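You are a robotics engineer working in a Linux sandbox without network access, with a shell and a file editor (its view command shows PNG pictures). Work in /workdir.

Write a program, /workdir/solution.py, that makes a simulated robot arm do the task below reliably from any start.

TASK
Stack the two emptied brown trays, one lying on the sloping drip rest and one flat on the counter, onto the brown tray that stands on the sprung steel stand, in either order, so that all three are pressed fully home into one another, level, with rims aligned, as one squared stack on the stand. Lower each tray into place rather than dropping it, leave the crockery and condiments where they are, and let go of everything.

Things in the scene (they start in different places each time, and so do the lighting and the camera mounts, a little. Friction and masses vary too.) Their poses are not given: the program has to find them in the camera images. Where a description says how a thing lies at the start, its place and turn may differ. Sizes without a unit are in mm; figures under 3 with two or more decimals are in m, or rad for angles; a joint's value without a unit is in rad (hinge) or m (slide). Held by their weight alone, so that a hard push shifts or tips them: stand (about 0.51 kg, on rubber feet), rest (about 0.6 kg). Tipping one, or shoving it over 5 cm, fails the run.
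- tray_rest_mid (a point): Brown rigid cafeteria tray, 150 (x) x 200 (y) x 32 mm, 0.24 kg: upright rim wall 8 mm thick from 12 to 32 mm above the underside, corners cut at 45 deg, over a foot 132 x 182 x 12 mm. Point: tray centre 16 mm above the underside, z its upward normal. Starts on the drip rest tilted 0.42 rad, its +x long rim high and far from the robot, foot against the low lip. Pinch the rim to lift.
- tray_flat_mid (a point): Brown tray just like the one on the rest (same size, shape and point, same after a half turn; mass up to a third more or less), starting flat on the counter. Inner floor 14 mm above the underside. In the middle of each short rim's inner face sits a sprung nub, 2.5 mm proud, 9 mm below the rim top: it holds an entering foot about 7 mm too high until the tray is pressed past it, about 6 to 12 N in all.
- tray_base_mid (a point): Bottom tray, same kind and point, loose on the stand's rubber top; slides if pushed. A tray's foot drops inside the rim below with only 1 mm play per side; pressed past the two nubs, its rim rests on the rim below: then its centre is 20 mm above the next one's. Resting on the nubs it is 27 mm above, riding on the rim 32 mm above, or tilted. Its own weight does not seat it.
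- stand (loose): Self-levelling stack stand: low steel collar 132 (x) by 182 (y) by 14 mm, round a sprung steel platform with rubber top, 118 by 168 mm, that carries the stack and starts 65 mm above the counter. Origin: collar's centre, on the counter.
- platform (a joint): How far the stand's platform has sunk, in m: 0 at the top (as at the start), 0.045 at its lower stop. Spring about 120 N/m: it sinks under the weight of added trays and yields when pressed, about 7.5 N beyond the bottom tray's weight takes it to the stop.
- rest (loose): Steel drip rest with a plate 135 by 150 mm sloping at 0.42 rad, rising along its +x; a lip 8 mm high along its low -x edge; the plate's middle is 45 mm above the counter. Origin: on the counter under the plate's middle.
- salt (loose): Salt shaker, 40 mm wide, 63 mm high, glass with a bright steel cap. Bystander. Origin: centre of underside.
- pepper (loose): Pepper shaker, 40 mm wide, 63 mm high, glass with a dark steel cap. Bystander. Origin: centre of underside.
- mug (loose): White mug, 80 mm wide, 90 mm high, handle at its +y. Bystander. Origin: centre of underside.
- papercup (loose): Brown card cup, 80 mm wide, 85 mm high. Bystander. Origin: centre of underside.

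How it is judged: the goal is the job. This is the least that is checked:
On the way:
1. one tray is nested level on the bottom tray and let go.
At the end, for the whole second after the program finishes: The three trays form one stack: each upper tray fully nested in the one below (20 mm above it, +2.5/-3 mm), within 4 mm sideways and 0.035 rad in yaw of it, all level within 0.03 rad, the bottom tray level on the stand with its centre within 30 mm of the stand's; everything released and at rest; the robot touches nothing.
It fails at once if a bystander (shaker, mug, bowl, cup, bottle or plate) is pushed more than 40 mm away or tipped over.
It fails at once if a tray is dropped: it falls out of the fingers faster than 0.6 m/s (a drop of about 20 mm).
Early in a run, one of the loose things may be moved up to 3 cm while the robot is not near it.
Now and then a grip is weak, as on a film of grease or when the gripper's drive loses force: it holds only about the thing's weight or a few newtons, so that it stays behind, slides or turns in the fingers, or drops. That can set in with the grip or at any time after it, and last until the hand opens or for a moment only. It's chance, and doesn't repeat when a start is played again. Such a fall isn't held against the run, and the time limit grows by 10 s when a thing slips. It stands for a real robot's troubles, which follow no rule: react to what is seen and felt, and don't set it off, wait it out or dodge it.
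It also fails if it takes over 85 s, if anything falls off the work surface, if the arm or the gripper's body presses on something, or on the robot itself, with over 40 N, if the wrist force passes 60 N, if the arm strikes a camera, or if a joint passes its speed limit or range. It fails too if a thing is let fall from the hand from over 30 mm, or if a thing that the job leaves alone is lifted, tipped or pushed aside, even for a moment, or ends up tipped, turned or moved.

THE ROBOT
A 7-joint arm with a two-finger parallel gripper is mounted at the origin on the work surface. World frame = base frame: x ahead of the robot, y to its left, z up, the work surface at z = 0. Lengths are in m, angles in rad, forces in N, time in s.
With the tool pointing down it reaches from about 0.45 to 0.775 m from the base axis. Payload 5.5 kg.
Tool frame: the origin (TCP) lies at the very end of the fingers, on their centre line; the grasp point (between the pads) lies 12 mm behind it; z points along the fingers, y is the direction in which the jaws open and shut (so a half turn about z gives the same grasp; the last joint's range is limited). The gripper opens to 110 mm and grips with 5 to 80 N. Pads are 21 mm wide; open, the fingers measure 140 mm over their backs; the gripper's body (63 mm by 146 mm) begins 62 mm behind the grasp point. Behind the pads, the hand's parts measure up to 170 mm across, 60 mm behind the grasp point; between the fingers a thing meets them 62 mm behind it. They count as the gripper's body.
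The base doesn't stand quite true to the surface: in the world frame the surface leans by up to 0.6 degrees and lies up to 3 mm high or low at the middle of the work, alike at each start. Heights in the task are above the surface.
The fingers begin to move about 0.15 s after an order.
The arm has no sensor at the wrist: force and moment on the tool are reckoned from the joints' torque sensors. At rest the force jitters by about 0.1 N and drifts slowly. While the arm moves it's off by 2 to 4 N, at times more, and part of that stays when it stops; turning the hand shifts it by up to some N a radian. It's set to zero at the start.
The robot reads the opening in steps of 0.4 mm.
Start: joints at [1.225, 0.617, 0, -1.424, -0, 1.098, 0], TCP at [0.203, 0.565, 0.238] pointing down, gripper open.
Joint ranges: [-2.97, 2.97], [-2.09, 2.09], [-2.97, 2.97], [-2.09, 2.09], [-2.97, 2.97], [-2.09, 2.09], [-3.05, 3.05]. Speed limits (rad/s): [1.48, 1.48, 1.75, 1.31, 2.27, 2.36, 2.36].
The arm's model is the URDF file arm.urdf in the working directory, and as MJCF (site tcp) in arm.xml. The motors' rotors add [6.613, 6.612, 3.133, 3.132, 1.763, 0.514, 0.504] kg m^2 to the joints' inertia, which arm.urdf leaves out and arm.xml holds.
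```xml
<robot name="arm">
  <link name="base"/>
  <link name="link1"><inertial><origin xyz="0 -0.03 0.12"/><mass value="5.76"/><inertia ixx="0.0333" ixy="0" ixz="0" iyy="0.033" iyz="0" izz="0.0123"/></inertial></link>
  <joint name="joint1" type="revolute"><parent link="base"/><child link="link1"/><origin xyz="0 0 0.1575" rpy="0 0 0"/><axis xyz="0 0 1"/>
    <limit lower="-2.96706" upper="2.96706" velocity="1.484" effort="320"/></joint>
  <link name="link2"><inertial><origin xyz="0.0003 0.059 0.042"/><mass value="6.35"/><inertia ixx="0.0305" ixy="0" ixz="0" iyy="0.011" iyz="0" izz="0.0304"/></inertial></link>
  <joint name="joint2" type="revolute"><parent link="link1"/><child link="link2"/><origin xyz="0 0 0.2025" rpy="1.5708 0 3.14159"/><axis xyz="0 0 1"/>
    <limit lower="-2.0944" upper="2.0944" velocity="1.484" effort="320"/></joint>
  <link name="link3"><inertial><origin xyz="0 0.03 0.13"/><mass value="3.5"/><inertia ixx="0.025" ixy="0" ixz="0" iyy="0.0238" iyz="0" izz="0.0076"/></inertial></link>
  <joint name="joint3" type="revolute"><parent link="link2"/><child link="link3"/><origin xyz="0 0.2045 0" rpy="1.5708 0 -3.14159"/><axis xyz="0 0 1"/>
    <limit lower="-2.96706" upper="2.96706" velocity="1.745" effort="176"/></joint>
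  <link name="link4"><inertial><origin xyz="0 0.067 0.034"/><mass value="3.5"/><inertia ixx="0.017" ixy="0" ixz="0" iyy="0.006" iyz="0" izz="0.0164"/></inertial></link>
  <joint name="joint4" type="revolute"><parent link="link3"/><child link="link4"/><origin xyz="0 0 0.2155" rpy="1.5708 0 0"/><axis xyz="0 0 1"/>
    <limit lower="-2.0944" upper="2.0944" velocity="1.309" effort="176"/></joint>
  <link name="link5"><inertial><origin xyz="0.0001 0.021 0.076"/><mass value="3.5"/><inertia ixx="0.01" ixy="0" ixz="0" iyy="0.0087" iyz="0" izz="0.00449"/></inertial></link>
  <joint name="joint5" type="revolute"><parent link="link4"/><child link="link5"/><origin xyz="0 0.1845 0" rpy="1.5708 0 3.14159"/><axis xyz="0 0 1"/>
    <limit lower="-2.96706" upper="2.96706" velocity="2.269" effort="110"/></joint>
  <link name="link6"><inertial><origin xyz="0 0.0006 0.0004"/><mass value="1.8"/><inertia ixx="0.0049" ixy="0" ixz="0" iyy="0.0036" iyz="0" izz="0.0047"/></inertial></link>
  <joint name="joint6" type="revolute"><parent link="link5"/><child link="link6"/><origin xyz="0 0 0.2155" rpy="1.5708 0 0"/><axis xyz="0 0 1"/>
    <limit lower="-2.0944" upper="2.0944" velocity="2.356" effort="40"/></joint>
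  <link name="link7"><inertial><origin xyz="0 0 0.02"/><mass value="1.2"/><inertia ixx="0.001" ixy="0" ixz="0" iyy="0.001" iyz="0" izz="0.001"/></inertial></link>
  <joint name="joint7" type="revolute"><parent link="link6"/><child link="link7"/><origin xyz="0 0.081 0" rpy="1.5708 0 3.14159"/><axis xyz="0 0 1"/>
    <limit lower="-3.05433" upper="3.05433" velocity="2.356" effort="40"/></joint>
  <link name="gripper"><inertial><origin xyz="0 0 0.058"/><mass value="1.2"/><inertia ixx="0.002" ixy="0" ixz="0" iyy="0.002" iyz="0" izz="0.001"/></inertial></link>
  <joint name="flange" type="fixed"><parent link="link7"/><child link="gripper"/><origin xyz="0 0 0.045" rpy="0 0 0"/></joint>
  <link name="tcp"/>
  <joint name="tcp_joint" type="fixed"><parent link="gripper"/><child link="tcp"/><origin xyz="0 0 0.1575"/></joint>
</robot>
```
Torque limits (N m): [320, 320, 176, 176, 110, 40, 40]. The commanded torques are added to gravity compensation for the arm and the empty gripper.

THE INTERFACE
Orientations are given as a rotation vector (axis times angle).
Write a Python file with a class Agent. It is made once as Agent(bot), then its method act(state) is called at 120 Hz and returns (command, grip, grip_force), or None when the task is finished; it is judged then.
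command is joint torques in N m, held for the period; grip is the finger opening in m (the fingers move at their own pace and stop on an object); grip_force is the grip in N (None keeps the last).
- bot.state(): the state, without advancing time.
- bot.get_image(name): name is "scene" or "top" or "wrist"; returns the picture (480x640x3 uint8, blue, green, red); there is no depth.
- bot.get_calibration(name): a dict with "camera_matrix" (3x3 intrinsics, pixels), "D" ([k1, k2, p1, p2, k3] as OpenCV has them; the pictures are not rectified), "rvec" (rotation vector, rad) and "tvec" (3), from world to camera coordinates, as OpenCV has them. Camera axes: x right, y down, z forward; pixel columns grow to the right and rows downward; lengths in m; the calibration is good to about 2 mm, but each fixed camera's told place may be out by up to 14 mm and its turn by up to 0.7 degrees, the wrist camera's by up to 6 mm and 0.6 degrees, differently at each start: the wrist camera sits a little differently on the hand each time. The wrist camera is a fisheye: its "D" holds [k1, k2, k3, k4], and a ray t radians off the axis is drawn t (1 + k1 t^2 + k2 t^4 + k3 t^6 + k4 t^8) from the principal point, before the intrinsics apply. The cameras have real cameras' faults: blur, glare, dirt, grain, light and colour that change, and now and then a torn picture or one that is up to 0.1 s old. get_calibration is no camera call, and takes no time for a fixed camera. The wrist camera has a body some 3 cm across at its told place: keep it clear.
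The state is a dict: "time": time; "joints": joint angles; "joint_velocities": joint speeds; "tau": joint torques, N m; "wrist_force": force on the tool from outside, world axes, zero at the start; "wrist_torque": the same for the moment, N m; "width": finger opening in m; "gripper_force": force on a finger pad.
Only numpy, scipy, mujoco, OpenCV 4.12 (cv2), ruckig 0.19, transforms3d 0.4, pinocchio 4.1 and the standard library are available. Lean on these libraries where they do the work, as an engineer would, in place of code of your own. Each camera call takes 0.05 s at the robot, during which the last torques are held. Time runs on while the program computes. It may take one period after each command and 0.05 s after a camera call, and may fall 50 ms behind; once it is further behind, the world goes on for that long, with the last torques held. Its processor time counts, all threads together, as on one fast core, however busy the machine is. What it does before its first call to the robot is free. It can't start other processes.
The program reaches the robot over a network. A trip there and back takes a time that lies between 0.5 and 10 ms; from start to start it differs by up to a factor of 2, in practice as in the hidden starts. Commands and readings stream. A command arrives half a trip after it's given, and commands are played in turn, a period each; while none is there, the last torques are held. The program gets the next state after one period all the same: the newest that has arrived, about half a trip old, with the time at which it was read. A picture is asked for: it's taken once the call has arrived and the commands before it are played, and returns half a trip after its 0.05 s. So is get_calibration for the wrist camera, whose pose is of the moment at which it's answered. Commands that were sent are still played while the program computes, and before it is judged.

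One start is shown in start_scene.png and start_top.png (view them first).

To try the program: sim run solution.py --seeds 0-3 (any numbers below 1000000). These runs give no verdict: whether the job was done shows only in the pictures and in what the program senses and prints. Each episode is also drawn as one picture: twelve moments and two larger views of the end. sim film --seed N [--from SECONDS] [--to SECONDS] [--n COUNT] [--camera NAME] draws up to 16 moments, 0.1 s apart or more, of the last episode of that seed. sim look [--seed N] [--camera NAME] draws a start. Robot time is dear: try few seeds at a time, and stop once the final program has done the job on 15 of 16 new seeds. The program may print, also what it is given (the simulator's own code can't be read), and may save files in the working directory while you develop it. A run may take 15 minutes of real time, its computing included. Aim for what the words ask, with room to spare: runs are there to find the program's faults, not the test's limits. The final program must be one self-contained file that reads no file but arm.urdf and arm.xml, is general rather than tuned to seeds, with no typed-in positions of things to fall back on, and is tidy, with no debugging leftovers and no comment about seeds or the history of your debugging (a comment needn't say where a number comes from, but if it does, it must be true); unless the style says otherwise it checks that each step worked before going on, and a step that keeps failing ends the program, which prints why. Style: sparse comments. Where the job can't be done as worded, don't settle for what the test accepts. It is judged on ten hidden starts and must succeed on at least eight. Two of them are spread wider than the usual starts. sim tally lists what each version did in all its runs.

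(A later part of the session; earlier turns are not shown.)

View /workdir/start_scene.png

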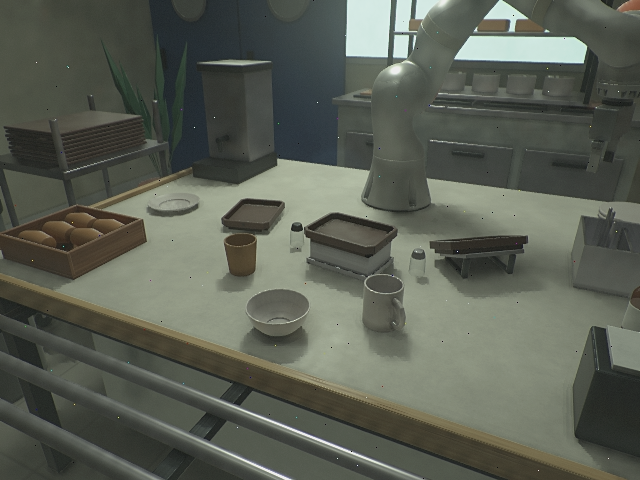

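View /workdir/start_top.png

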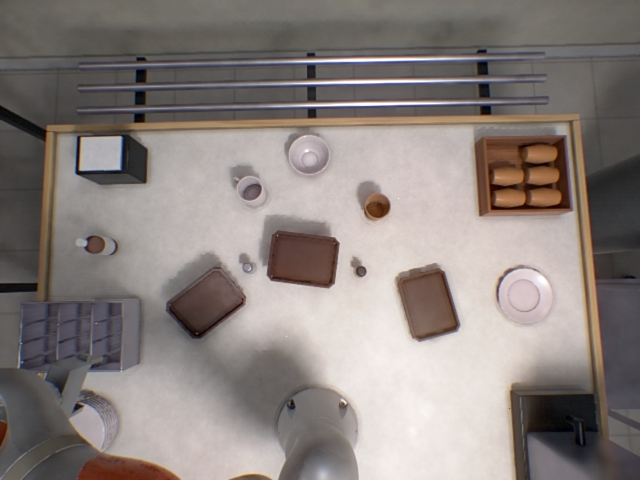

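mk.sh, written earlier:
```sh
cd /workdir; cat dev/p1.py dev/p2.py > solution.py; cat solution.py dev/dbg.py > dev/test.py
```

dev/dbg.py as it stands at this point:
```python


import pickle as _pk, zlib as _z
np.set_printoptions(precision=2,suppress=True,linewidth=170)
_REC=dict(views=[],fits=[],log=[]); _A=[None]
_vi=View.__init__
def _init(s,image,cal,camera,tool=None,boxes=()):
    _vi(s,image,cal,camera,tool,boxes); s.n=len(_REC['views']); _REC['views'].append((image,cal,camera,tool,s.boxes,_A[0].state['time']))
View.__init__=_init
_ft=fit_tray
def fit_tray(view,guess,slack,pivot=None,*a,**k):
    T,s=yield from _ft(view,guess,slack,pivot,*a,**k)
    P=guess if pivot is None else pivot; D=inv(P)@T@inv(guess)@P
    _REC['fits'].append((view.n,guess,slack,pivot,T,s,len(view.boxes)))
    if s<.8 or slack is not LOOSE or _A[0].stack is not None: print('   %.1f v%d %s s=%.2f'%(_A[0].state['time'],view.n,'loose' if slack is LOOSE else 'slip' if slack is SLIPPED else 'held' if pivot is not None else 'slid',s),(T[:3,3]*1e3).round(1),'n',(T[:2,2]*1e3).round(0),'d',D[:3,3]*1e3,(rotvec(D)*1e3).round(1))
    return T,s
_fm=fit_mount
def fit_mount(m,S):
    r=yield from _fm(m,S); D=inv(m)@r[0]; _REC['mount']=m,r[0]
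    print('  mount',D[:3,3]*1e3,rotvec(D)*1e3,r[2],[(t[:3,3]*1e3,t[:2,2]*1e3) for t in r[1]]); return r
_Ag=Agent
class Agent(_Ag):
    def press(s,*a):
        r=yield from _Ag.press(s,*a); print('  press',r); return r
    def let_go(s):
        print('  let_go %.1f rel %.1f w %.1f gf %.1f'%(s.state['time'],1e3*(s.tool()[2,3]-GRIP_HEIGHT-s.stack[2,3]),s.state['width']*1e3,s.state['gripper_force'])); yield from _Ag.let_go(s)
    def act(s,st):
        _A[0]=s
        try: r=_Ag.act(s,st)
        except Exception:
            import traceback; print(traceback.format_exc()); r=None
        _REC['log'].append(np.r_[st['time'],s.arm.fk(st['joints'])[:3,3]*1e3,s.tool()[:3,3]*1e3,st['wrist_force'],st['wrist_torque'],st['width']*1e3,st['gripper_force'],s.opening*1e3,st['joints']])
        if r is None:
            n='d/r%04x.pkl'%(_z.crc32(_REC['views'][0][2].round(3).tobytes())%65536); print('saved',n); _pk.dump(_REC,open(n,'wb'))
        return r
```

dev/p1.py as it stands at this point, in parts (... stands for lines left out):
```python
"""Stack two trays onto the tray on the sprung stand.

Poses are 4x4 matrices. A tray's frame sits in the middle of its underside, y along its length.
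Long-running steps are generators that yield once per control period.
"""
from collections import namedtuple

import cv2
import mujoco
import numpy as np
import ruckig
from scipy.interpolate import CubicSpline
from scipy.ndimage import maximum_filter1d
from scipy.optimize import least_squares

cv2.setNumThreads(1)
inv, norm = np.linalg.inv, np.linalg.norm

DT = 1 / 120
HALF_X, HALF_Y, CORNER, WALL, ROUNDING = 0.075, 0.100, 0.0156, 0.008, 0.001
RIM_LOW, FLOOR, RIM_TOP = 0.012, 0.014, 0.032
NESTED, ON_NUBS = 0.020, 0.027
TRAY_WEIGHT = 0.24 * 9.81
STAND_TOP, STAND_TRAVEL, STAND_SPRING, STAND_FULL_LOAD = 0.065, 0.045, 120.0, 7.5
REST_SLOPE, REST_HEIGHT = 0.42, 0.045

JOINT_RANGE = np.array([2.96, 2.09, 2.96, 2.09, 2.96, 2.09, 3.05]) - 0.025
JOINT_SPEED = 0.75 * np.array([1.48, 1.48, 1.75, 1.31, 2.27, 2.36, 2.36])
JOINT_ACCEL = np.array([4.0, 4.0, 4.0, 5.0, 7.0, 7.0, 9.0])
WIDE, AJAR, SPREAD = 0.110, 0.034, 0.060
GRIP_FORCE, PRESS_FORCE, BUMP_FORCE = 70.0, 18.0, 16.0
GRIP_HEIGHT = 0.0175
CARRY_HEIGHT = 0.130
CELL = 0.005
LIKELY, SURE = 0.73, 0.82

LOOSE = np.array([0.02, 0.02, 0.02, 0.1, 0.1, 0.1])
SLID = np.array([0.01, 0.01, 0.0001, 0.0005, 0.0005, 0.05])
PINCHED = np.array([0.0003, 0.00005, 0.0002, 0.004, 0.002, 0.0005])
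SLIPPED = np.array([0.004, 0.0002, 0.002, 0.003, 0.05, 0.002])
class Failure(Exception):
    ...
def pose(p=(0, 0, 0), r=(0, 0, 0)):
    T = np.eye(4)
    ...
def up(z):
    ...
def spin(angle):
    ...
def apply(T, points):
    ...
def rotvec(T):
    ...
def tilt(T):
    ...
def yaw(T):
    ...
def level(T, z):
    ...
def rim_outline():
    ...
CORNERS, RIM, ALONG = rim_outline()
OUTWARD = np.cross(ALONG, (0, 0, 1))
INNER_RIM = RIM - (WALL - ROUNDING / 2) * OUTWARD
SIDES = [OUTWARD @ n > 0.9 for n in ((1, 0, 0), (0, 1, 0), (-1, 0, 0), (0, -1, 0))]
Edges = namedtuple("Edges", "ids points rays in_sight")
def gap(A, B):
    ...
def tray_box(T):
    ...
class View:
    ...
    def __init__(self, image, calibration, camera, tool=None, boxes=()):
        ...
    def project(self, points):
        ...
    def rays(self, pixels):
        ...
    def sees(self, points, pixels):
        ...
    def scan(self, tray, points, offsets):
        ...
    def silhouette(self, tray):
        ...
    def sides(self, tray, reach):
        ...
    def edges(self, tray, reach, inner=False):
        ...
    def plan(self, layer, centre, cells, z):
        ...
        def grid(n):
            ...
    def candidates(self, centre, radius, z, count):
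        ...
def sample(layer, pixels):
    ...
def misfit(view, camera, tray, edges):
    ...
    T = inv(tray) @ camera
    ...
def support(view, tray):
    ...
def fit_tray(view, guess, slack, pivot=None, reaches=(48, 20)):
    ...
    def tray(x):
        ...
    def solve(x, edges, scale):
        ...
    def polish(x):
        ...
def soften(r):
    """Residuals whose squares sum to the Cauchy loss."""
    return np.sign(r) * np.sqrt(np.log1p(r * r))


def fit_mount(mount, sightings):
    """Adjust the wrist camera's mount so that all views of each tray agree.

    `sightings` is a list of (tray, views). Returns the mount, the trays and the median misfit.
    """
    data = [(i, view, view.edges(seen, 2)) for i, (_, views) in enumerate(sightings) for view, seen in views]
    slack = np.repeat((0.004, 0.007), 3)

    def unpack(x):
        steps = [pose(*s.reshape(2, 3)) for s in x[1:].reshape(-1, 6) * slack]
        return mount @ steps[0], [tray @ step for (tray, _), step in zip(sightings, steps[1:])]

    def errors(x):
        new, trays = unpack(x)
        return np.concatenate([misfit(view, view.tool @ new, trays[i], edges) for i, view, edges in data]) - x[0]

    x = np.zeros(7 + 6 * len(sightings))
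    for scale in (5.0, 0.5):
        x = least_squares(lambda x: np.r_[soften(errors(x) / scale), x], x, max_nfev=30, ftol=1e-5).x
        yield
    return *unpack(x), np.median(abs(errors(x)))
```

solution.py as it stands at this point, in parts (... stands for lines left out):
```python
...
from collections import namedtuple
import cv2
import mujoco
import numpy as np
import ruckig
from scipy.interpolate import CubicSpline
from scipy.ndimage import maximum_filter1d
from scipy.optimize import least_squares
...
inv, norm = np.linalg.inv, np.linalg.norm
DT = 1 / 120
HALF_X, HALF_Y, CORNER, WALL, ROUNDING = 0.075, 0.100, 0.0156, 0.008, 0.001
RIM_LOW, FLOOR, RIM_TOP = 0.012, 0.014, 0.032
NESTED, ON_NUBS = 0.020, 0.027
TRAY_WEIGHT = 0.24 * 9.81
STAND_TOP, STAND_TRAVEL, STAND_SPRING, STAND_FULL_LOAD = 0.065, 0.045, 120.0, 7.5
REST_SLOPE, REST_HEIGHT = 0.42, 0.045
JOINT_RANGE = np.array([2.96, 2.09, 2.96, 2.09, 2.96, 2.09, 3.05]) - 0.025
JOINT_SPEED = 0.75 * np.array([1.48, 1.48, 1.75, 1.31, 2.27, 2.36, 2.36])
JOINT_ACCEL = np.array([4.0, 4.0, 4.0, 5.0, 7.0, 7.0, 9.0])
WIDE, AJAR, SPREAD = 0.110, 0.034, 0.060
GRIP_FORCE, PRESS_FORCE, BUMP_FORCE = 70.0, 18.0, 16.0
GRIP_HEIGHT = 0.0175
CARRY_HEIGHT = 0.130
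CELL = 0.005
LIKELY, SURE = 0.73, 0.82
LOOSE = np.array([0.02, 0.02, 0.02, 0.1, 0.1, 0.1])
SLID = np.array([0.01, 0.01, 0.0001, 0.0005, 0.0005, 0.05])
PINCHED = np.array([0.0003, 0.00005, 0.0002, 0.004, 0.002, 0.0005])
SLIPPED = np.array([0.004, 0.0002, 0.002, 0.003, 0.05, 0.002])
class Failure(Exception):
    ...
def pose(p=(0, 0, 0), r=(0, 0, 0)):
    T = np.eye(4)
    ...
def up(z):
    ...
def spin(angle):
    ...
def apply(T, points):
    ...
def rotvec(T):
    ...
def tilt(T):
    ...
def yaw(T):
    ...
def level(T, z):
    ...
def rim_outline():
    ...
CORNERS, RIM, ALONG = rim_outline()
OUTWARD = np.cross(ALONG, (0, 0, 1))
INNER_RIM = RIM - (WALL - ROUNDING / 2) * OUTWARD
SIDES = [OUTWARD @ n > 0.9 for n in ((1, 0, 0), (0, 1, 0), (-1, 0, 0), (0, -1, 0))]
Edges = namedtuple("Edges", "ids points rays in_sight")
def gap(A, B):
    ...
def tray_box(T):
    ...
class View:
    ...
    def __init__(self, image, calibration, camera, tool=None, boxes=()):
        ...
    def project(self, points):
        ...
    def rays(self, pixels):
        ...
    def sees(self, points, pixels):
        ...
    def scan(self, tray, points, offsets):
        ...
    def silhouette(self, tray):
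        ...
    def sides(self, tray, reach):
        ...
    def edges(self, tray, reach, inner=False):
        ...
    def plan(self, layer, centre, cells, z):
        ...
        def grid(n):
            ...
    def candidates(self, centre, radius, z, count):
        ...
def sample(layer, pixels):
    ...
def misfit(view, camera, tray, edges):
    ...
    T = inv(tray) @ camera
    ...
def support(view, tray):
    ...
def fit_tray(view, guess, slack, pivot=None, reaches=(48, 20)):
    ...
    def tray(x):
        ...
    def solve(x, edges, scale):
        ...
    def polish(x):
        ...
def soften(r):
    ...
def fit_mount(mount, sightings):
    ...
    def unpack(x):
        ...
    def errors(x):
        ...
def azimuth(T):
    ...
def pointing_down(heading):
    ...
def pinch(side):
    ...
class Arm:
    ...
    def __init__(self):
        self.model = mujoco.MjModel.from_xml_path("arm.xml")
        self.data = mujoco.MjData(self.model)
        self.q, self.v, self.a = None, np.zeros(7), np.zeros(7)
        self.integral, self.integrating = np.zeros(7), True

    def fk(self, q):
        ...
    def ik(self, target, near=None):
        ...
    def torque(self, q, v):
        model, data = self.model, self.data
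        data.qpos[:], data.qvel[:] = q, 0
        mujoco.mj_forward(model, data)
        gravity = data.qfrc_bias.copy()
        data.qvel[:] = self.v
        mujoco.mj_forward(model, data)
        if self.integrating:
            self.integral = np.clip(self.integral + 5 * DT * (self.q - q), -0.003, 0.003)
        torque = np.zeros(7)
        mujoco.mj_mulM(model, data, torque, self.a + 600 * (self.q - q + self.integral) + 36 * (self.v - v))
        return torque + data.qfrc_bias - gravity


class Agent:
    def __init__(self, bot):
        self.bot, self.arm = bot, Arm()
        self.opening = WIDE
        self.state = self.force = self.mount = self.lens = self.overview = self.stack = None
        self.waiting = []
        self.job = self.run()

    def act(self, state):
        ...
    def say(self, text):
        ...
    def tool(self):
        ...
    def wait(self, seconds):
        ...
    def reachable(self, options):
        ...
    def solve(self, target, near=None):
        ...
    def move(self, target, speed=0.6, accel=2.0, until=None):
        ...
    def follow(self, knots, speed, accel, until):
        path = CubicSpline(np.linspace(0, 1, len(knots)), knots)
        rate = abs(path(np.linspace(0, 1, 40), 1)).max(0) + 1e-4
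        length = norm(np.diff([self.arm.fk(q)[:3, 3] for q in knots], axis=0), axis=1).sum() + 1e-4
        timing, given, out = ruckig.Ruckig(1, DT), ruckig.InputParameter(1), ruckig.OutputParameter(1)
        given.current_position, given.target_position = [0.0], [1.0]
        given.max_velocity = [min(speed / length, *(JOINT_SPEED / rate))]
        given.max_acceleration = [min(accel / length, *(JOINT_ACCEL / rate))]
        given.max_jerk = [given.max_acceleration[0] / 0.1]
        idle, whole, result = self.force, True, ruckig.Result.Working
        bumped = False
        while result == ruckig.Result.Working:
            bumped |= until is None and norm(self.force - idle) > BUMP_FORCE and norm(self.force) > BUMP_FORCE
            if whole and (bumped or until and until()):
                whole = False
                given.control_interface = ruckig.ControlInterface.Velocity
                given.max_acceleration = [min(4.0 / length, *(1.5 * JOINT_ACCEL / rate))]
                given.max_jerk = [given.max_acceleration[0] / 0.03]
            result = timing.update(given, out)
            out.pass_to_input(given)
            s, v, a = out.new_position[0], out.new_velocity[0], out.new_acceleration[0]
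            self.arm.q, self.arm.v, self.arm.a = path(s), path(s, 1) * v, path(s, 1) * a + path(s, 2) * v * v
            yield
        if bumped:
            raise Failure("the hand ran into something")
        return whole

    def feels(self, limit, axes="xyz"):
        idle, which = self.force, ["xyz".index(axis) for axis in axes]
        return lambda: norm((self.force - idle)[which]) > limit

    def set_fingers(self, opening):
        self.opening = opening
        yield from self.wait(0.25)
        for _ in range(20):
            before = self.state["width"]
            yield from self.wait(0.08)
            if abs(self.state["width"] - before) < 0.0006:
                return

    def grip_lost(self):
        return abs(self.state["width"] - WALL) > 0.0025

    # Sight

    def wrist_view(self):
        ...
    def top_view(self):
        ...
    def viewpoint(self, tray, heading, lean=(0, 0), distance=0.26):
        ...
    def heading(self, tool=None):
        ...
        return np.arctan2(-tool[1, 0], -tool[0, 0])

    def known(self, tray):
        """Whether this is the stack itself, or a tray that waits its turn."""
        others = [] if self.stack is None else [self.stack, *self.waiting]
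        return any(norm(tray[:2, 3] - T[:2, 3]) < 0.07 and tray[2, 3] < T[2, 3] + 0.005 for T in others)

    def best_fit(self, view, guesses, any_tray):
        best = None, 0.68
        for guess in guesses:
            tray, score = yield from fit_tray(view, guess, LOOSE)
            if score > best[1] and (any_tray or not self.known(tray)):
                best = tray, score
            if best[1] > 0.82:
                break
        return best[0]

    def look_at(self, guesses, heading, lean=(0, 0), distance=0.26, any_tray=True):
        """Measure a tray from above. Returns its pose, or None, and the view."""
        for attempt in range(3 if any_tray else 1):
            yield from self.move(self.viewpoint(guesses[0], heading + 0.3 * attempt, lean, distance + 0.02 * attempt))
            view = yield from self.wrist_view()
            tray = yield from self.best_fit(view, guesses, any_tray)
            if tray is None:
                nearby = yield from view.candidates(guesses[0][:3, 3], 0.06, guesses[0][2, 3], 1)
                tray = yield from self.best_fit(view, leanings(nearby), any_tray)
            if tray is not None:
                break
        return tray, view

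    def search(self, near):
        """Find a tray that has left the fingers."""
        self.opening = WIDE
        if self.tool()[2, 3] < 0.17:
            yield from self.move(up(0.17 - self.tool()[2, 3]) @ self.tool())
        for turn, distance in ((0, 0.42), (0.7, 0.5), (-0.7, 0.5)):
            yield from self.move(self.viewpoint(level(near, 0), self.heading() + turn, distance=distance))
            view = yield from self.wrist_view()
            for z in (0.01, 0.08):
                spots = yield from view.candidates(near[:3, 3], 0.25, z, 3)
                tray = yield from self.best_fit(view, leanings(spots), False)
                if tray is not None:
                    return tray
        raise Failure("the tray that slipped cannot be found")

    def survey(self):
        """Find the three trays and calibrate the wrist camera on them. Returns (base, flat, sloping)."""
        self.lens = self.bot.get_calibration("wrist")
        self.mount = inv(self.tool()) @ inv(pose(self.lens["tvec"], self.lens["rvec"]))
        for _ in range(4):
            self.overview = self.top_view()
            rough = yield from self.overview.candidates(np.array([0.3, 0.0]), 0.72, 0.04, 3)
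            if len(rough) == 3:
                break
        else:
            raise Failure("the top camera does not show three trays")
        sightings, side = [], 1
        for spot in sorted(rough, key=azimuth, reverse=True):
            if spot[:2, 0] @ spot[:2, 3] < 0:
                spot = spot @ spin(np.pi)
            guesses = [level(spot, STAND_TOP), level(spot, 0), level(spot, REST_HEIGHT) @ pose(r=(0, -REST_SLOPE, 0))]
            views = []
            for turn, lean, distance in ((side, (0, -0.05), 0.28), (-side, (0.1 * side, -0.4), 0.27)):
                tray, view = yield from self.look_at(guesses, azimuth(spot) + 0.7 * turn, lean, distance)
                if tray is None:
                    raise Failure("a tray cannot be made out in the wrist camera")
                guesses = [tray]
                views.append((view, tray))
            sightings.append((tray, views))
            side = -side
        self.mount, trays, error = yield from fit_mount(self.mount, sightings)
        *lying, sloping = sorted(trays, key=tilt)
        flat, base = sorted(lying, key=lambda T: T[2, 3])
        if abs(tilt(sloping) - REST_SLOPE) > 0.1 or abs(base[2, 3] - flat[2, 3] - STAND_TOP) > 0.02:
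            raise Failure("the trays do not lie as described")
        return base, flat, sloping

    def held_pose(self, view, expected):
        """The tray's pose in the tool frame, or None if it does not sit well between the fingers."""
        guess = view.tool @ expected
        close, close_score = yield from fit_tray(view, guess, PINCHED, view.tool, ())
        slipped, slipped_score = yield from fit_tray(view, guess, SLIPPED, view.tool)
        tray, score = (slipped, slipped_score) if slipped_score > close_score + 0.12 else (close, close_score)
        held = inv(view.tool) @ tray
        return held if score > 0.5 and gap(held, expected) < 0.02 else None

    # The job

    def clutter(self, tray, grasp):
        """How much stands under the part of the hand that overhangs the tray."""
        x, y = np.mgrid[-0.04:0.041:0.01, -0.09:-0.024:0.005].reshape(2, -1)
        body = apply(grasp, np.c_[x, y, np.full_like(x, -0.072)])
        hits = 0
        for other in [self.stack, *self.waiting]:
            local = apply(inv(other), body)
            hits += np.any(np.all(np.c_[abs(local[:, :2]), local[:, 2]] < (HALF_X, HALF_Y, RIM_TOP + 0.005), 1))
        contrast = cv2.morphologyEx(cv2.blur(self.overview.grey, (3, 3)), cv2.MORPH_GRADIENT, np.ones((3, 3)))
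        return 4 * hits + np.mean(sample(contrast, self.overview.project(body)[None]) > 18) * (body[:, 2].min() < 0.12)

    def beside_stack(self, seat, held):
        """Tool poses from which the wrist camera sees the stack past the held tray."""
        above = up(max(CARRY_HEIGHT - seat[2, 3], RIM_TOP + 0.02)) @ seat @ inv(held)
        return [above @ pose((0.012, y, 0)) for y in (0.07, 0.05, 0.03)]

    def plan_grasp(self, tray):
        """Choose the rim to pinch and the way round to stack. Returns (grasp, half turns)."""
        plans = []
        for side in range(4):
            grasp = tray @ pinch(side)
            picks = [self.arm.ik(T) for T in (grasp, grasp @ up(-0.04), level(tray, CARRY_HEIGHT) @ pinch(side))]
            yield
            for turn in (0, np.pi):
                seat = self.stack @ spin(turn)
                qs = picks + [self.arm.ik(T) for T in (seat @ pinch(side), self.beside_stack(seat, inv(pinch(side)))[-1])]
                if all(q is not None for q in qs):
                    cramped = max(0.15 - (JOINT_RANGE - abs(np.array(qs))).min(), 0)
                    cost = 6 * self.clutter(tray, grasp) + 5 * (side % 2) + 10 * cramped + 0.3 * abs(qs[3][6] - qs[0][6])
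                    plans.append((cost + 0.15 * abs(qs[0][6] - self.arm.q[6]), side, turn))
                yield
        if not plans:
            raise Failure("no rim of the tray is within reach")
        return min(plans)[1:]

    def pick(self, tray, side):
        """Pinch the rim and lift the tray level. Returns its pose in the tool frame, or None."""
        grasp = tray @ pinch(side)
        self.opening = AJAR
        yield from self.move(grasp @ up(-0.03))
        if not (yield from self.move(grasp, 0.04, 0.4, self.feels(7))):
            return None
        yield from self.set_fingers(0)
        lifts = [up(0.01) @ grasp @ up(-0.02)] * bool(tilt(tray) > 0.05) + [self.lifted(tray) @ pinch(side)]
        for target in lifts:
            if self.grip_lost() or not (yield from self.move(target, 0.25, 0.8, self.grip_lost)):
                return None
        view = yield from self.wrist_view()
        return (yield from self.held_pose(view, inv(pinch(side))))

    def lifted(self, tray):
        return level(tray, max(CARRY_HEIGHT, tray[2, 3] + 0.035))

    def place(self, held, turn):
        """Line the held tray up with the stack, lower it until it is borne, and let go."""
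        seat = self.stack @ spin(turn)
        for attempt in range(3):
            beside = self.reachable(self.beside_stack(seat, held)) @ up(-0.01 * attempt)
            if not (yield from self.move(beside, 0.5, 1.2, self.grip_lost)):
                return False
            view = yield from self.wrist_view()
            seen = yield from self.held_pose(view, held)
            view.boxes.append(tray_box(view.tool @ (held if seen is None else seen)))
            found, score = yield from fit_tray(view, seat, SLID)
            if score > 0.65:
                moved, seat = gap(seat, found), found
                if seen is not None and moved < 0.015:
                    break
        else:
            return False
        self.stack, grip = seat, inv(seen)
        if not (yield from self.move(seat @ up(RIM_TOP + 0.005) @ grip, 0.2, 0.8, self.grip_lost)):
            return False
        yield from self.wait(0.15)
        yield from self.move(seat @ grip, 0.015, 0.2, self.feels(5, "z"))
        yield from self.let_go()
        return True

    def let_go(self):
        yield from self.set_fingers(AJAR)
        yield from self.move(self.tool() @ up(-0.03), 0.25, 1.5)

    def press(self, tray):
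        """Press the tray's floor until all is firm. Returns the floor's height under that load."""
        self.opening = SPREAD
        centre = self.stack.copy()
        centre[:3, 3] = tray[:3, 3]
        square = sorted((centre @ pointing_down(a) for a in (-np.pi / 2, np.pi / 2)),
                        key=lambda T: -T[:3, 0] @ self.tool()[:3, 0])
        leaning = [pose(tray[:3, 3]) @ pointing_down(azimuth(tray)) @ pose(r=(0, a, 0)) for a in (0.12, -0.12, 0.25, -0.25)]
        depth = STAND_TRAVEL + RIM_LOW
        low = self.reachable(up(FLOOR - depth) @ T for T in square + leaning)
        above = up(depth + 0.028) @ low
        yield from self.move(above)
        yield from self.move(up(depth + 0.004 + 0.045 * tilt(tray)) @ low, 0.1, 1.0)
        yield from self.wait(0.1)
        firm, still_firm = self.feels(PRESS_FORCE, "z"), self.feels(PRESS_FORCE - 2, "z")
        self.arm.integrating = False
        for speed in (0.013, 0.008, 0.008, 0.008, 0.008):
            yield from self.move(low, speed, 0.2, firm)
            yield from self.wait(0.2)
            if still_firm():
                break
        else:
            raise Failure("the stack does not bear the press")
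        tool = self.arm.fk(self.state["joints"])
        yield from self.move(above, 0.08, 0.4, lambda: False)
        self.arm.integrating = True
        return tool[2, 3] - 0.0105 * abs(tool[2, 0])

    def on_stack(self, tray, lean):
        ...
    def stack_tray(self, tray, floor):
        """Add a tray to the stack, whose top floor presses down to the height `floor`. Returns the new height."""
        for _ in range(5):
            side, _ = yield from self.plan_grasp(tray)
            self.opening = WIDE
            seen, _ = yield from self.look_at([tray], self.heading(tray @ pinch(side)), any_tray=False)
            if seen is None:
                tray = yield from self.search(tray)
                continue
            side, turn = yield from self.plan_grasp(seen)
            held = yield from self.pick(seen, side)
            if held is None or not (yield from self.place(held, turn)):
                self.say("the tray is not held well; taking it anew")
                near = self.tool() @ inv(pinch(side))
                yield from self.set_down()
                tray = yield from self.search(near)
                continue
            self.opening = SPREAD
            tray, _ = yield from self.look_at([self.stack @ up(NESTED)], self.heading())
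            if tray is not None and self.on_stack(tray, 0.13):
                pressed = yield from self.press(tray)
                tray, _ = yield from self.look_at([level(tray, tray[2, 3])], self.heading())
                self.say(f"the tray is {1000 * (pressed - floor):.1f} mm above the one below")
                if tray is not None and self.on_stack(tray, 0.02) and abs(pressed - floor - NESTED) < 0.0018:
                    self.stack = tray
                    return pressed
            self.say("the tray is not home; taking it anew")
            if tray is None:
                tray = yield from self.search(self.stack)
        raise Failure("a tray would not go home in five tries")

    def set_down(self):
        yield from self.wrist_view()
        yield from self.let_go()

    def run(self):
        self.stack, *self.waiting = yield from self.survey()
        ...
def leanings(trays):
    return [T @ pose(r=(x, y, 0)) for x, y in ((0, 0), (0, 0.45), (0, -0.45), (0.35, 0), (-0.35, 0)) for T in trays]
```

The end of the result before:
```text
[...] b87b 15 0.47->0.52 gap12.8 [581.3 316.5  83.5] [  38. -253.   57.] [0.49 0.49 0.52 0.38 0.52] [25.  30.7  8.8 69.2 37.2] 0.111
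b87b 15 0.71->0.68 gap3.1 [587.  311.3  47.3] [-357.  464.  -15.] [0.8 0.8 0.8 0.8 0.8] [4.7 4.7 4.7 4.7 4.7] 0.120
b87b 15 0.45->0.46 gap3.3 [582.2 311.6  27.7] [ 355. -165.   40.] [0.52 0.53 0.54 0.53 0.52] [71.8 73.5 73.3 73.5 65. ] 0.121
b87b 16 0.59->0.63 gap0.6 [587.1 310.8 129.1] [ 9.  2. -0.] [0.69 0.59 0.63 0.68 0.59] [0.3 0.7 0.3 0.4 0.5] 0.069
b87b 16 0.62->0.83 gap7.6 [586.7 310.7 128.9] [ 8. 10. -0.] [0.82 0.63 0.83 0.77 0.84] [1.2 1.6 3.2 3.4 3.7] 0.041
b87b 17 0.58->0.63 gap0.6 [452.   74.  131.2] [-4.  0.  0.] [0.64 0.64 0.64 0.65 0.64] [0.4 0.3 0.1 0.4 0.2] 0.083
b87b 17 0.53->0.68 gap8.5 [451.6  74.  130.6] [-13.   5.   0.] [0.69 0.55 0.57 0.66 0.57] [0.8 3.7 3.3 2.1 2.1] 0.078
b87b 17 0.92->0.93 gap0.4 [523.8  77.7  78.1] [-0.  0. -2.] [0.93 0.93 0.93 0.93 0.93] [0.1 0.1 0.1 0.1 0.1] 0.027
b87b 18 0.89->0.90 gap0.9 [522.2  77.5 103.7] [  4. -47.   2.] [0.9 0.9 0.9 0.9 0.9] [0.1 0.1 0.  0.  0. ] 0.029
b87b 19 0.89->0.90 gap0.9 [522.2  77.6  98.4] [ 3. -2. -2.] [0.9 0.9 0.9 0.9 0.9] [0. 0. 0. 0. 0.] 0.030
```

```bash
cd /workdir; python3 - <<'E'
s=open('dev/p2.py').read()
def rep(a,b):
    global s
    assert s.count(a)==1,a
    s=s.replace(a,b)
def cut(a,b,new):
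    global s
    i=s.index(a); j=s.index(b,i); s=s[:i]+new+s[j:]
cut("    def grip_lost","    # Sight",'''    def pinching(self):
        return abs(self.state["width"] - WALL) < 0.0025

    def grip_lost(self):
        return not self.pinching() or self.state["gripper_force"] < WEAK_GRIP

    def carry(self, target, speed, accel):
        """Move with a tray, pausing when the grip falters. Returns False if it does not come back."""
        for _ in range(3):
            if self.grip_lost():
                return False
            if (yield from self.move(target, speed, accel, self.grip_lost)):
                return True
            yield from self.wait(0.25)
        return False

''')
rep("bumped |= until is None and norm(self.force - idle) > BUMP_FORCE and norm(self.force) > BUMP_FORCE","bumped |= not self.arm.pressing and min(norm(self.force - idle), norm(self.force)) > BUMP_FORCE")
rep("""        idle, whole, result = self.force, True, ruckig.Result.Working
        bumped = False
""","""        idle, whole, bumped, result = self.force, True, False, ruckig.Result.Working
""")
rep("self.integral, self.integrating = np.zeros(7), True","self.integral, self.pressing = np.zeros(7), False")
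rep("if self.integrating:","if not self.pressing:")
rep("self.arm.integrating = False","self.arm.pressing = True"); rep("self.arm.integrating = True","self.arm.pressing = False")
rep(", 0.08, 0.4, lambda: False)",", 0.08, 0.4)")
cut("    def best_fit","    def look_at",'''    def best_fit(self, view, guesses, any_tray):
        best, best_score = None, 0.55
        nudges = [pose((x, y, 0.004)) for x in (-0.008, 0.008) for y in (-0.008, 0.008)]
        for guess in chain(guesses, (best @ nudge for nudge in nudges if best is not None)):
            tray, score = yield from fit_tray(view, guess, LOOSE)
            if score > best_score and (any_tray or not self.known(tray)):
                best, best_score = tray, score
            if best_score > SURE:
                break
        return best if best_score > LIKELY else None

''')
rep('''        if self.tool()[2, 3] < 0.17:
            yield from self.move(up(0.17 - self.tool()[2, 3]) @ self.tool())
''','''        yield from self.rise()
''')
rep('''    def feels(''','''    def rise(self):
        """Get the fingers above everything on the counter, if that can be done straight up."""
        climb = CLEAR_HEIGHT - self.tool()[2, 3]
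        if climb > 0.01 and self.arm.ik(up(climb) @ self.tool()) is not None:
            yield from self.move(up(climb) @ self.tool())

    def feels(''')
rep('''                tray = yield from self.best_fit(view, leanings(spots), False)
''','''                spots.sort(key=lambda spot: self.known(level(spot, -1)))
                tray = yield from self.best_fit(view, leanings(spots), False)
''')
rep("for x, y in ((0, 0), (0, 0.45), (0, -0.45), (0.35, 0), (-0.35, 0)) for T in trays]","for T in trays for x, y in ((0, 0), (0, 0.45), (0, -0.45), (0.35, 0), (-0.35, 0))]")
rep('''        self.mount, trays, error = yield from fit_mount(self.mount, sightings)
''','''        best = yield from fit_mount(self.mount, sightings)
        if best[1] > 0.6:  # a tray may have been moved between its two views
            for pair in combinations(sightings, 2):
                best = min(best, (yield from fit_mount(self.mount, pair)), key=lambda fit: fit[1])
        self.mount = best[0]
        trays = [view.tool @ self.mount @ inv(view.camera) @ tray for _, (view, tray) in sightings]
''')
rep("sightings.append((tray, views))","sightings.append(views)")
cut("        close, close_score","        held = inv(view.tool)",'''        tray, score = yield from fit_tray(view, guess, PINCHED, view.tool, ())
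        if score < 0.6:
            slipped, slipped_score = yield from fit_tray(view, guess, SLIPPED, view.tool)
            if slipped_score > score + 0.1:
                tray, score = slipped, slipped_score
''')
rep("score > 0.5 and gap(held","score > 0.45 and gap(held")
rep("        hits = 0\n","        hits = int(body[:, 2].min() < 0.015)\n")
rep("def plan_grasp(self, tray):","def plan_grasp(self, tray):")
rep("Returns (grasp, half turns)","Returns (side, turn)")
rep('''            yield
            for turn in (0, np.pi):''','''            penalty = 6 * self.clutter(grasp) + 5 * (side % 2)
            penalty += sum(12 for spot in self.blocked if norm(spot - grasp[:3, 3]) < 0.01)
            yield
            for turn in (0, np.pi):''')
rep("cost = 6 * self.clutter(tray, grasp) + 5 * (side % 2) + 10","cost = penalty + 10")
rep("def clutter(self, tray, grasp)","def clutter(self, grasp)")
rep("self.waiting = []\n","self.waiting, self.blocked = [], []\n")
rep("level(tray, CARRY_HEIGHT) @ pinch(side))]","self.lifted(tray) @ pinch(side))]")
rep("above = up(max(CARRY_HEIGHT - seat[2, 3], RIM_TOP + 0.02)) @","above = up(self.carry_height() - seat[2, 3]) @")
rep('''    def lifted(self, tray):
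        return level(tray, max(CARRY_HEIGHT, tray[2, 3] + 0.035))

''','')
rep('''    def beside_stack(''','''    def carry_height(self):
        return max(MUG_HEIGHT, *(apply(T, CORNERS)[:, 2].max() for T in [self.stack, *self.waiting])) + 0.014

    def lifted(self, tray):
        return level(tray, max(self.carry_height(), tray[2, 3] + 0.03))

    def beside_stack(''')
rep('''self.feels(7))):
            return None''','''self.feels(7))):
            self.blocked.append(grasp[:3, 3])
            return None''')
rep("if self.grip_lost() or not (yield from self.move(target, 0.25, 0.8, self.grip_lost)):","if not (yield from self.carry(target, 0.25, 0.8)):")
rep("self.move(beside, 0.5, 1.2, self.grip_lost)","self.carry(beside, 0.5, 1.2)")
rep("self.move(seat @ up(RIM_TOP + 0.005) @ grip, 0.2, 0.8, self.grip_lost)","self.carry(seat @ up(RIM_TOP + 0.006) @ grip, 0.2, 0.8)")
cut("            found, score = yield from fit_tray(view, seat, SLID)","                moved, seat",'''            found = yield from self.find_stack(view, seat)
            if found is not None:
''')
rep('''    # The job
''','''    def find_stack(self, view, last):
        for x, y in product((0, -0.025, 0.025), repeat=2):
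            stack, score = yield from fit_tray(view, last @ pose((x, y, 0)), SLID)
            if score > LIKELY or score > 0.5 and gap(stack, last) < 0.002:
                return stack
        return None

    # The job
''')
rep("self.tool() @ up(-0.03), 0.25, 1.5)","self.tool() @ up(-0.035), 0.25, 1.5)")
rep('''                near = self.tool() @ inv(pinch(side))
                yield from self.set_down()
                tray = yield from self.search(near)''','''                yield from self.set_down(seen, side)
                tray = yield from self.search(self.tool() @ inv(pinch(side)))''')
cut("    def set_down","    def run","")
rep('''    def press(''','''    def set_down(self, origin, side):
        """Free the hand after a bad grip without letting the tray fall."""
        if self.opening == 0 and self.pinching():
            grasp = origin @ pinch(side)
            if norm(self.tool()[:2, 3] - grasp[:2, 3]) > 0.03:
                yield from self.move(self.lifted(origin) @ pinch(side), 0.3, 0.8, self.empty)
            if self.pinching():
                borne = self.feels(7)
                yield from self.move(grasp, 0.05, 0.3, lambda: borne() or self.empty())
        if self.opening == 0 and not self.pinching() and not self.empty():
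            # The tray hangs from its rim: draw it away while lowering, so that it lies down face up.
            borne = self.feels(7)
            low = up(GRIP_HEIGHT - self.tool()[2, 3]) @ self.tool()
            low = self.reachable(low @ pose((0, -share * self.tool()[2, 3], 0)) for share in (0.5, 0.25, 0))
            yield from self.move(low, 0.05, 0.3, lambda: borne() or self.empty())
        yield from self.let_go()

    def press(''')
rep('''    def grip_lost''','''    def empty(self):
        return self.state["width"] < WALL - 0.0025

    def grip_lost''')
open('dev/p2.py','w').write(s)
s=open('dev/p1.py').read()
rep("from collections import namedtuple\n","from collections import namedtuple\nfrom itertools import chain, combinations, product\n")
rep("CARRY_HEIGHT = 0.130\n","MUG_HEIGHT, CLEAR_HEIGHT = 0.090, 0.150\n")
rep("GRIP_FORCE, PRESS_FORCE, BUMP_FORCE = 70.0, 18.0, 16.0","GRIP_FORCE, WEAK_GRIP, PRESS_FORCE, BUMP_FORCE = 70.0, 15.0, 18.0, 20.0")
cut("NESTED, ON_NUBS","REST_SLOPE","NESTED = 0.020\nSTAND_TOP, STAND_TRAVEL = 0.065, 0.045\n")
rep("`sightings` is a list of (tray, views). Returns the mount, the trays and the median misfit.","`sightings` holds a list of (view, tray) for each tray. Returns the mount and the misfit left.")
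rep("for i, (_, views) in enumerate","for i, views in enumerate")
rep("[tray @ step for (tray, _), step in zip","[views[0][1] @ step for views, step in zip")
rep("return *unpack(x), np.median(abs(errors(x)))","return unpack(x)[0], np.percentile(abs(errors(x)), 85)")
rep("    x = np.zeros(7 + 6 * len(sightings))\n","    x = np.zeros(7 + 6 * len(sightings))  # edge bias, mount, trays\n")
open('dev/p1.py','w').write(s)
s=open('dev/dbg.py').read()
rep(",[(t[:3,3]*1e3,t[:2,2]*1e3) for t in r[1]]",",[(t[1][1][:3,3]*1e3).round() for t in S]")
rep("if s<.8 or slack is not LOOSE or _A[0].stack is not None:","if (s<.8 and slack is not PINCHED) or s<.6 or slack is SLIPPED:")
rep("print('  press',r)","D=inv(s.stack)@a[0]; print('  press %.1f'%(r*1e3),D[:3,3]*1e3,(rotvec(D)*1e3).round())")
rep("    def act(","""    def pick(s,t,side):
        print('  pick %.1f side'%s.state['time'],side,'clutter %.2f'%s.clutter(t@pinch(side)),(t[:3,3]*1e3).round(),'tilt %.2f'%tilt(t)); return (yield from _Ag.pick(s,t,side))
    def act(""")
open('dev/dbg.py','w').write(s)
E
sh dev/mk.sh; sim run dev/test.py --seeds 5-10
```

```text
seed 5: ran (11.35 s, 0.18 s of it while the program computed)
  peaks (forces smoothed over 0.04 s; joint_speed as a share of its limit): {'wrist_N': 5.11, 'joint_speed': 0.74}
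  printed:
    Traceback (most recent call last):
      File "/workdir/dev/test.py", line 861, in act
        try: r=_Ag.act(s,st)
               ~~~~~~~^^^^^^
      File "/workdir/dev/test.py", line 403, in act
        next(self.job)
        ~~~~^^^^^^^^^^
      File "/workdir/dev/test.py", line 818, in run
        self.stack, *self.waiting = yield from self.survey()
                                    ^^^^^^^^^^^^^^^^^^^^^^^^
      File "/workdir/dev/test.py", line 618, in survey
        best = yield from fit_mount(self.mount, sightings)
               ^^^^^^^^^^^^^^^^^^^^^^^^^^^^^^^^^^^^^^^^^^^
      File "/workdir/dev/test.py", line 850, in fit_mount
        print('  mount',D[:3,3]*1e3,rotvec(D)*1e3,r[2],[(t[1][1][:3,3]*1e3).round() for t in S]); return r
                                                  ~^^^
    IndexError: tuple index out of range
    
    saved d/rd870.pkl
seed 6: ran (11.86 s, 0.27 s of it while the program computed)
  peaks (forces smoothed over 0.04 s; joint_speed as a share of its limit): {'wrist_N': 4.92, 'joint_speed': 0.74}
  printed:
       6.8 v4 loose s=0.78 [545.6  79.2  48.1] n [-415. -103.] d [ 0.18 -4.34 -1.8 ] [  7.1 -15.4  -2.8]
       6.9 v4 loose s=0.78 [545.6  79.2  48.1] n [-414. -103.] d [ 8.01  7.99 -3.99] [-0.3  0.5  0.1]
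       7.1 v4 loose s=0.78 [545.6  79.2  48.1] n [-414. -103.] d [ 8.01 -8.   -3.99] [-0.3  0.5  0.2]
       7.2 v4 loose s=0.77 [545.6  79.2  48.1] n [-414. -102.] d [-8.    8.   -3.99] [-0.4  0.5  0.3]
       7.3 v4 loose s=0.78 [545.6  79.2  48.1] n [-414. -103.] d [-7.99 -8.   -3.99] [-0.4  0.5  0.2]
    Traceback (most recent call last):
      File "/workdir/dev/test.py", line 861, in act
        try: r=_Ag.act(s,st)
               ~~~~~~~^^^^^^
      File "/workdir/dev/test.py", line 403, in act
        next(self.job)
        ~~~~^^^^^^^^^^
      File "/workdir/dev/test.py", line 818, in run
        self.stack, *self.waiting = yield from self.survey()
                                    ^^^^^^^^^^^^^^^^^^^^^^^^
      File "/workdir/dev/test.py", line 618, in survey
        best = yield from fit_mount(self.mount, sightings)
               ^^^^^^^^^^^^^^^^^^^^^^^^^^^^^^^^^^^^^^^^^^^
      File "/workdir/dev/test.py", line 850, in fit_mount
        print('  mount',D[:3,3]*1e3,rotvec(D)*1e3,r[2],[(t[1][1][:3,3]*1e3).round() for t in S]); return r
                                                  ~^^^
    IndexError: tuple index out of range
    
    saved d/r82d1.pkl
seed 7: ran (11.26 s, 0.22 s of it while the program computed)
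  peaks (forces smoothed over 0.04 s; joint_speed as a share of its limit): {'wrist_N': 4.99, 'joint_speed': 0.75}
  printed:
    Traceback (most recent call last):
      File "/workdir/dev/test.py", line 861, in act
        try: r=_Ag.act(s,st)
               ~~~~~~~^^^^^^
      File "/workdir/dev/test.py", line 403, in act
        next(self.job)
        ~~~~^^^^^^^^^^
      File "/workdir/dev/test.py", line 818, in run
        self.stack, *self.waiting = yield from self.survey()
                                    ^^^^^^^^^^^^^^^^^^^^^^^^
      File "/workdir/dev/test.py", line 618, in survey
        best = yield from fit_mount(self.mount, sightings)
               ^^^^^^^^^^^^^^^^^^^^^^^^^^^^^^^^^^^^^^^^^^^
      File "/workdir/dev/test.py", line 850, in fit_mount
        print('  mount',D[:3,3]*1e3,rotvec(D)*1e3,r[2],[(t[1][1][:3,3]*1e3).round() for t in S]); return r
                                                  ~^^^
    IndexError: tuple index out of range
    
    saved d/r29b1.pkl
seed 8: ran (11.4 s, 0.24 s of it while the program computed)
  peaks (forces smoothed over 0.04 s; joint_speed as a share of its limit): {'wrist_N': 4.96, 'joint_speed': 0.74}
  printed:
    Traceback (most recent call last):
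      File "/workdir/dev/test.py", line 861, in act
        try: r=_Ag.act(s,st)
               ~~~~~~~^^^^^^
      File "/workdir/dev/test.py", line 403, in act
        next(self.job)
        ~~~~^^^^^^^^^^
      File "/workdir/dev/test.py", line 818, in run
        self.stack, *self.waiting = yield from self.survey()
                                    ^^^^^^^^^^^^^^^^^^^^^^^^
      File "/workdir/dev/test.py", line 618, in survey
        best = yield from fit_mount(self.mount, sightings)
               ^^^^^^^^^^^^^^^^^^^^^^^^^^^^^^^^^^^^^^^^^^^
      File "/workdir/dev/test.py", line 850, in fit_mount
        print('  mount',D[:3,3]*1e3,rotvec(D)*1e3,r[2],[(t[1][1][:3,3]*1e3).round() for t in S]); return r
                                                  ~^^^
    IndexError: tuple index out of range
    
    saved d/rec4c.pkl
seed 9: ran (11.05 s, 0.23 s of it while the program computed)
  peaks (forces smoothed over 0.04 s; joint_speed as a share of its limit): {'wrist_N': 4.9, 'joint_speed': 0.75}
  printed:
    Traceback (most recent call last):
      File "/workdir/dev/test.py", line 861, in act
        try: r=_Ag.act(s,st)
               ~~~~~~~^^^^^^
      File "/workdir/dev/test.py", line 403, in act
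        next(self.job)
        ~~~~^^^^^^^^^^
      File "/workdir/dev/test.py", line 818, in run
        self.stack, *self.waiting = yield from self.survey()
                                    ^^^^^^^^^^^^^^^^^^^^^^^^
      File "/workdir/dev/test.py", line 618, in survey
        best = yield from fit_mount(self.mount, sightings)
               ^^^^^^^^^^^^^^^^^^^^^^^^^^^^^^^^^^^^^^^^^^^
      File "/workdir/dev/test.py", line 850, in fit_mount
        print('  mount',D[:3,3]*1e3,rotvec(D)*1e3,r[2],[(t[1][1][:3,3]*1e3).round() for t in S]); return r
                                                  ~^^^
    IndexError: tuple index out of range
    
    saved d/r1168.pkl
seed 10: ran (11.27 s, 0.26 s of it while the program computed)
  peaks (forces smoothed over 0.04 s; joint_speed as a share of its limit): {'wrist_N': 5.33, 'joint_speed': 0.74}
  printed:
       1.8 v1 loose s=0.63 [481.6 298.3  41.5] n [-455.   53.] d [ -5.92  -4.18 -23.46] [ -39.4 -474.4  -65.4]
    Traceback (most recent call last):
      File "/workdir/dev/test.py", line 861, in act
        try: r=_Ag.act(s,st)
               ~~~~~~~^^^^^^
      File "/workdir/dev/test.py", line 403, in act
        next(self.job)
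        ~~~~^^^^^^^^^^
      File "/workdir/dev/test.py", line 818, in run
        self.stack, *self.waiting = yield from self.survey()
                                    ^^^^^^^^^^^^^^^^^^^^^^^^
      File "/workdir/dev/test.py", line 618, in survey
        best = yield from fit_mount(self.mount, sightings)
               ^^^^^^^^^^^^^^^^^^^^^^^^^^^^^^^^^^^^^^^^^^^
      File "/workdir/dev/test.py", line 850, in fit_mount
        print('  mount',D[:3,3]*1e3,rotvec(D)*1e3,r[2],[(t[1][1][:3,3]*1e3).round() for t in S]); return r
                                                  ~^^^
    IndexError: tuple index out of range
    
    saved d/rd9b1.pkl
seed 5 drawn, picture: /workdir/pics/film_13_5.png
seed 6 drawn, picture: /workdir/pics/film_13_6.png
seed 7 drawn, picture: /workdir/pics/film_13_7.png
seed 8 drawn, picture: /workdir/pics/film_13_8.png
seed 9 drawn, picture: /workdir/pics/film_13_9.png
seed 10 drawn, picture: /workdir/pics/film_13_10.png
6 run
```

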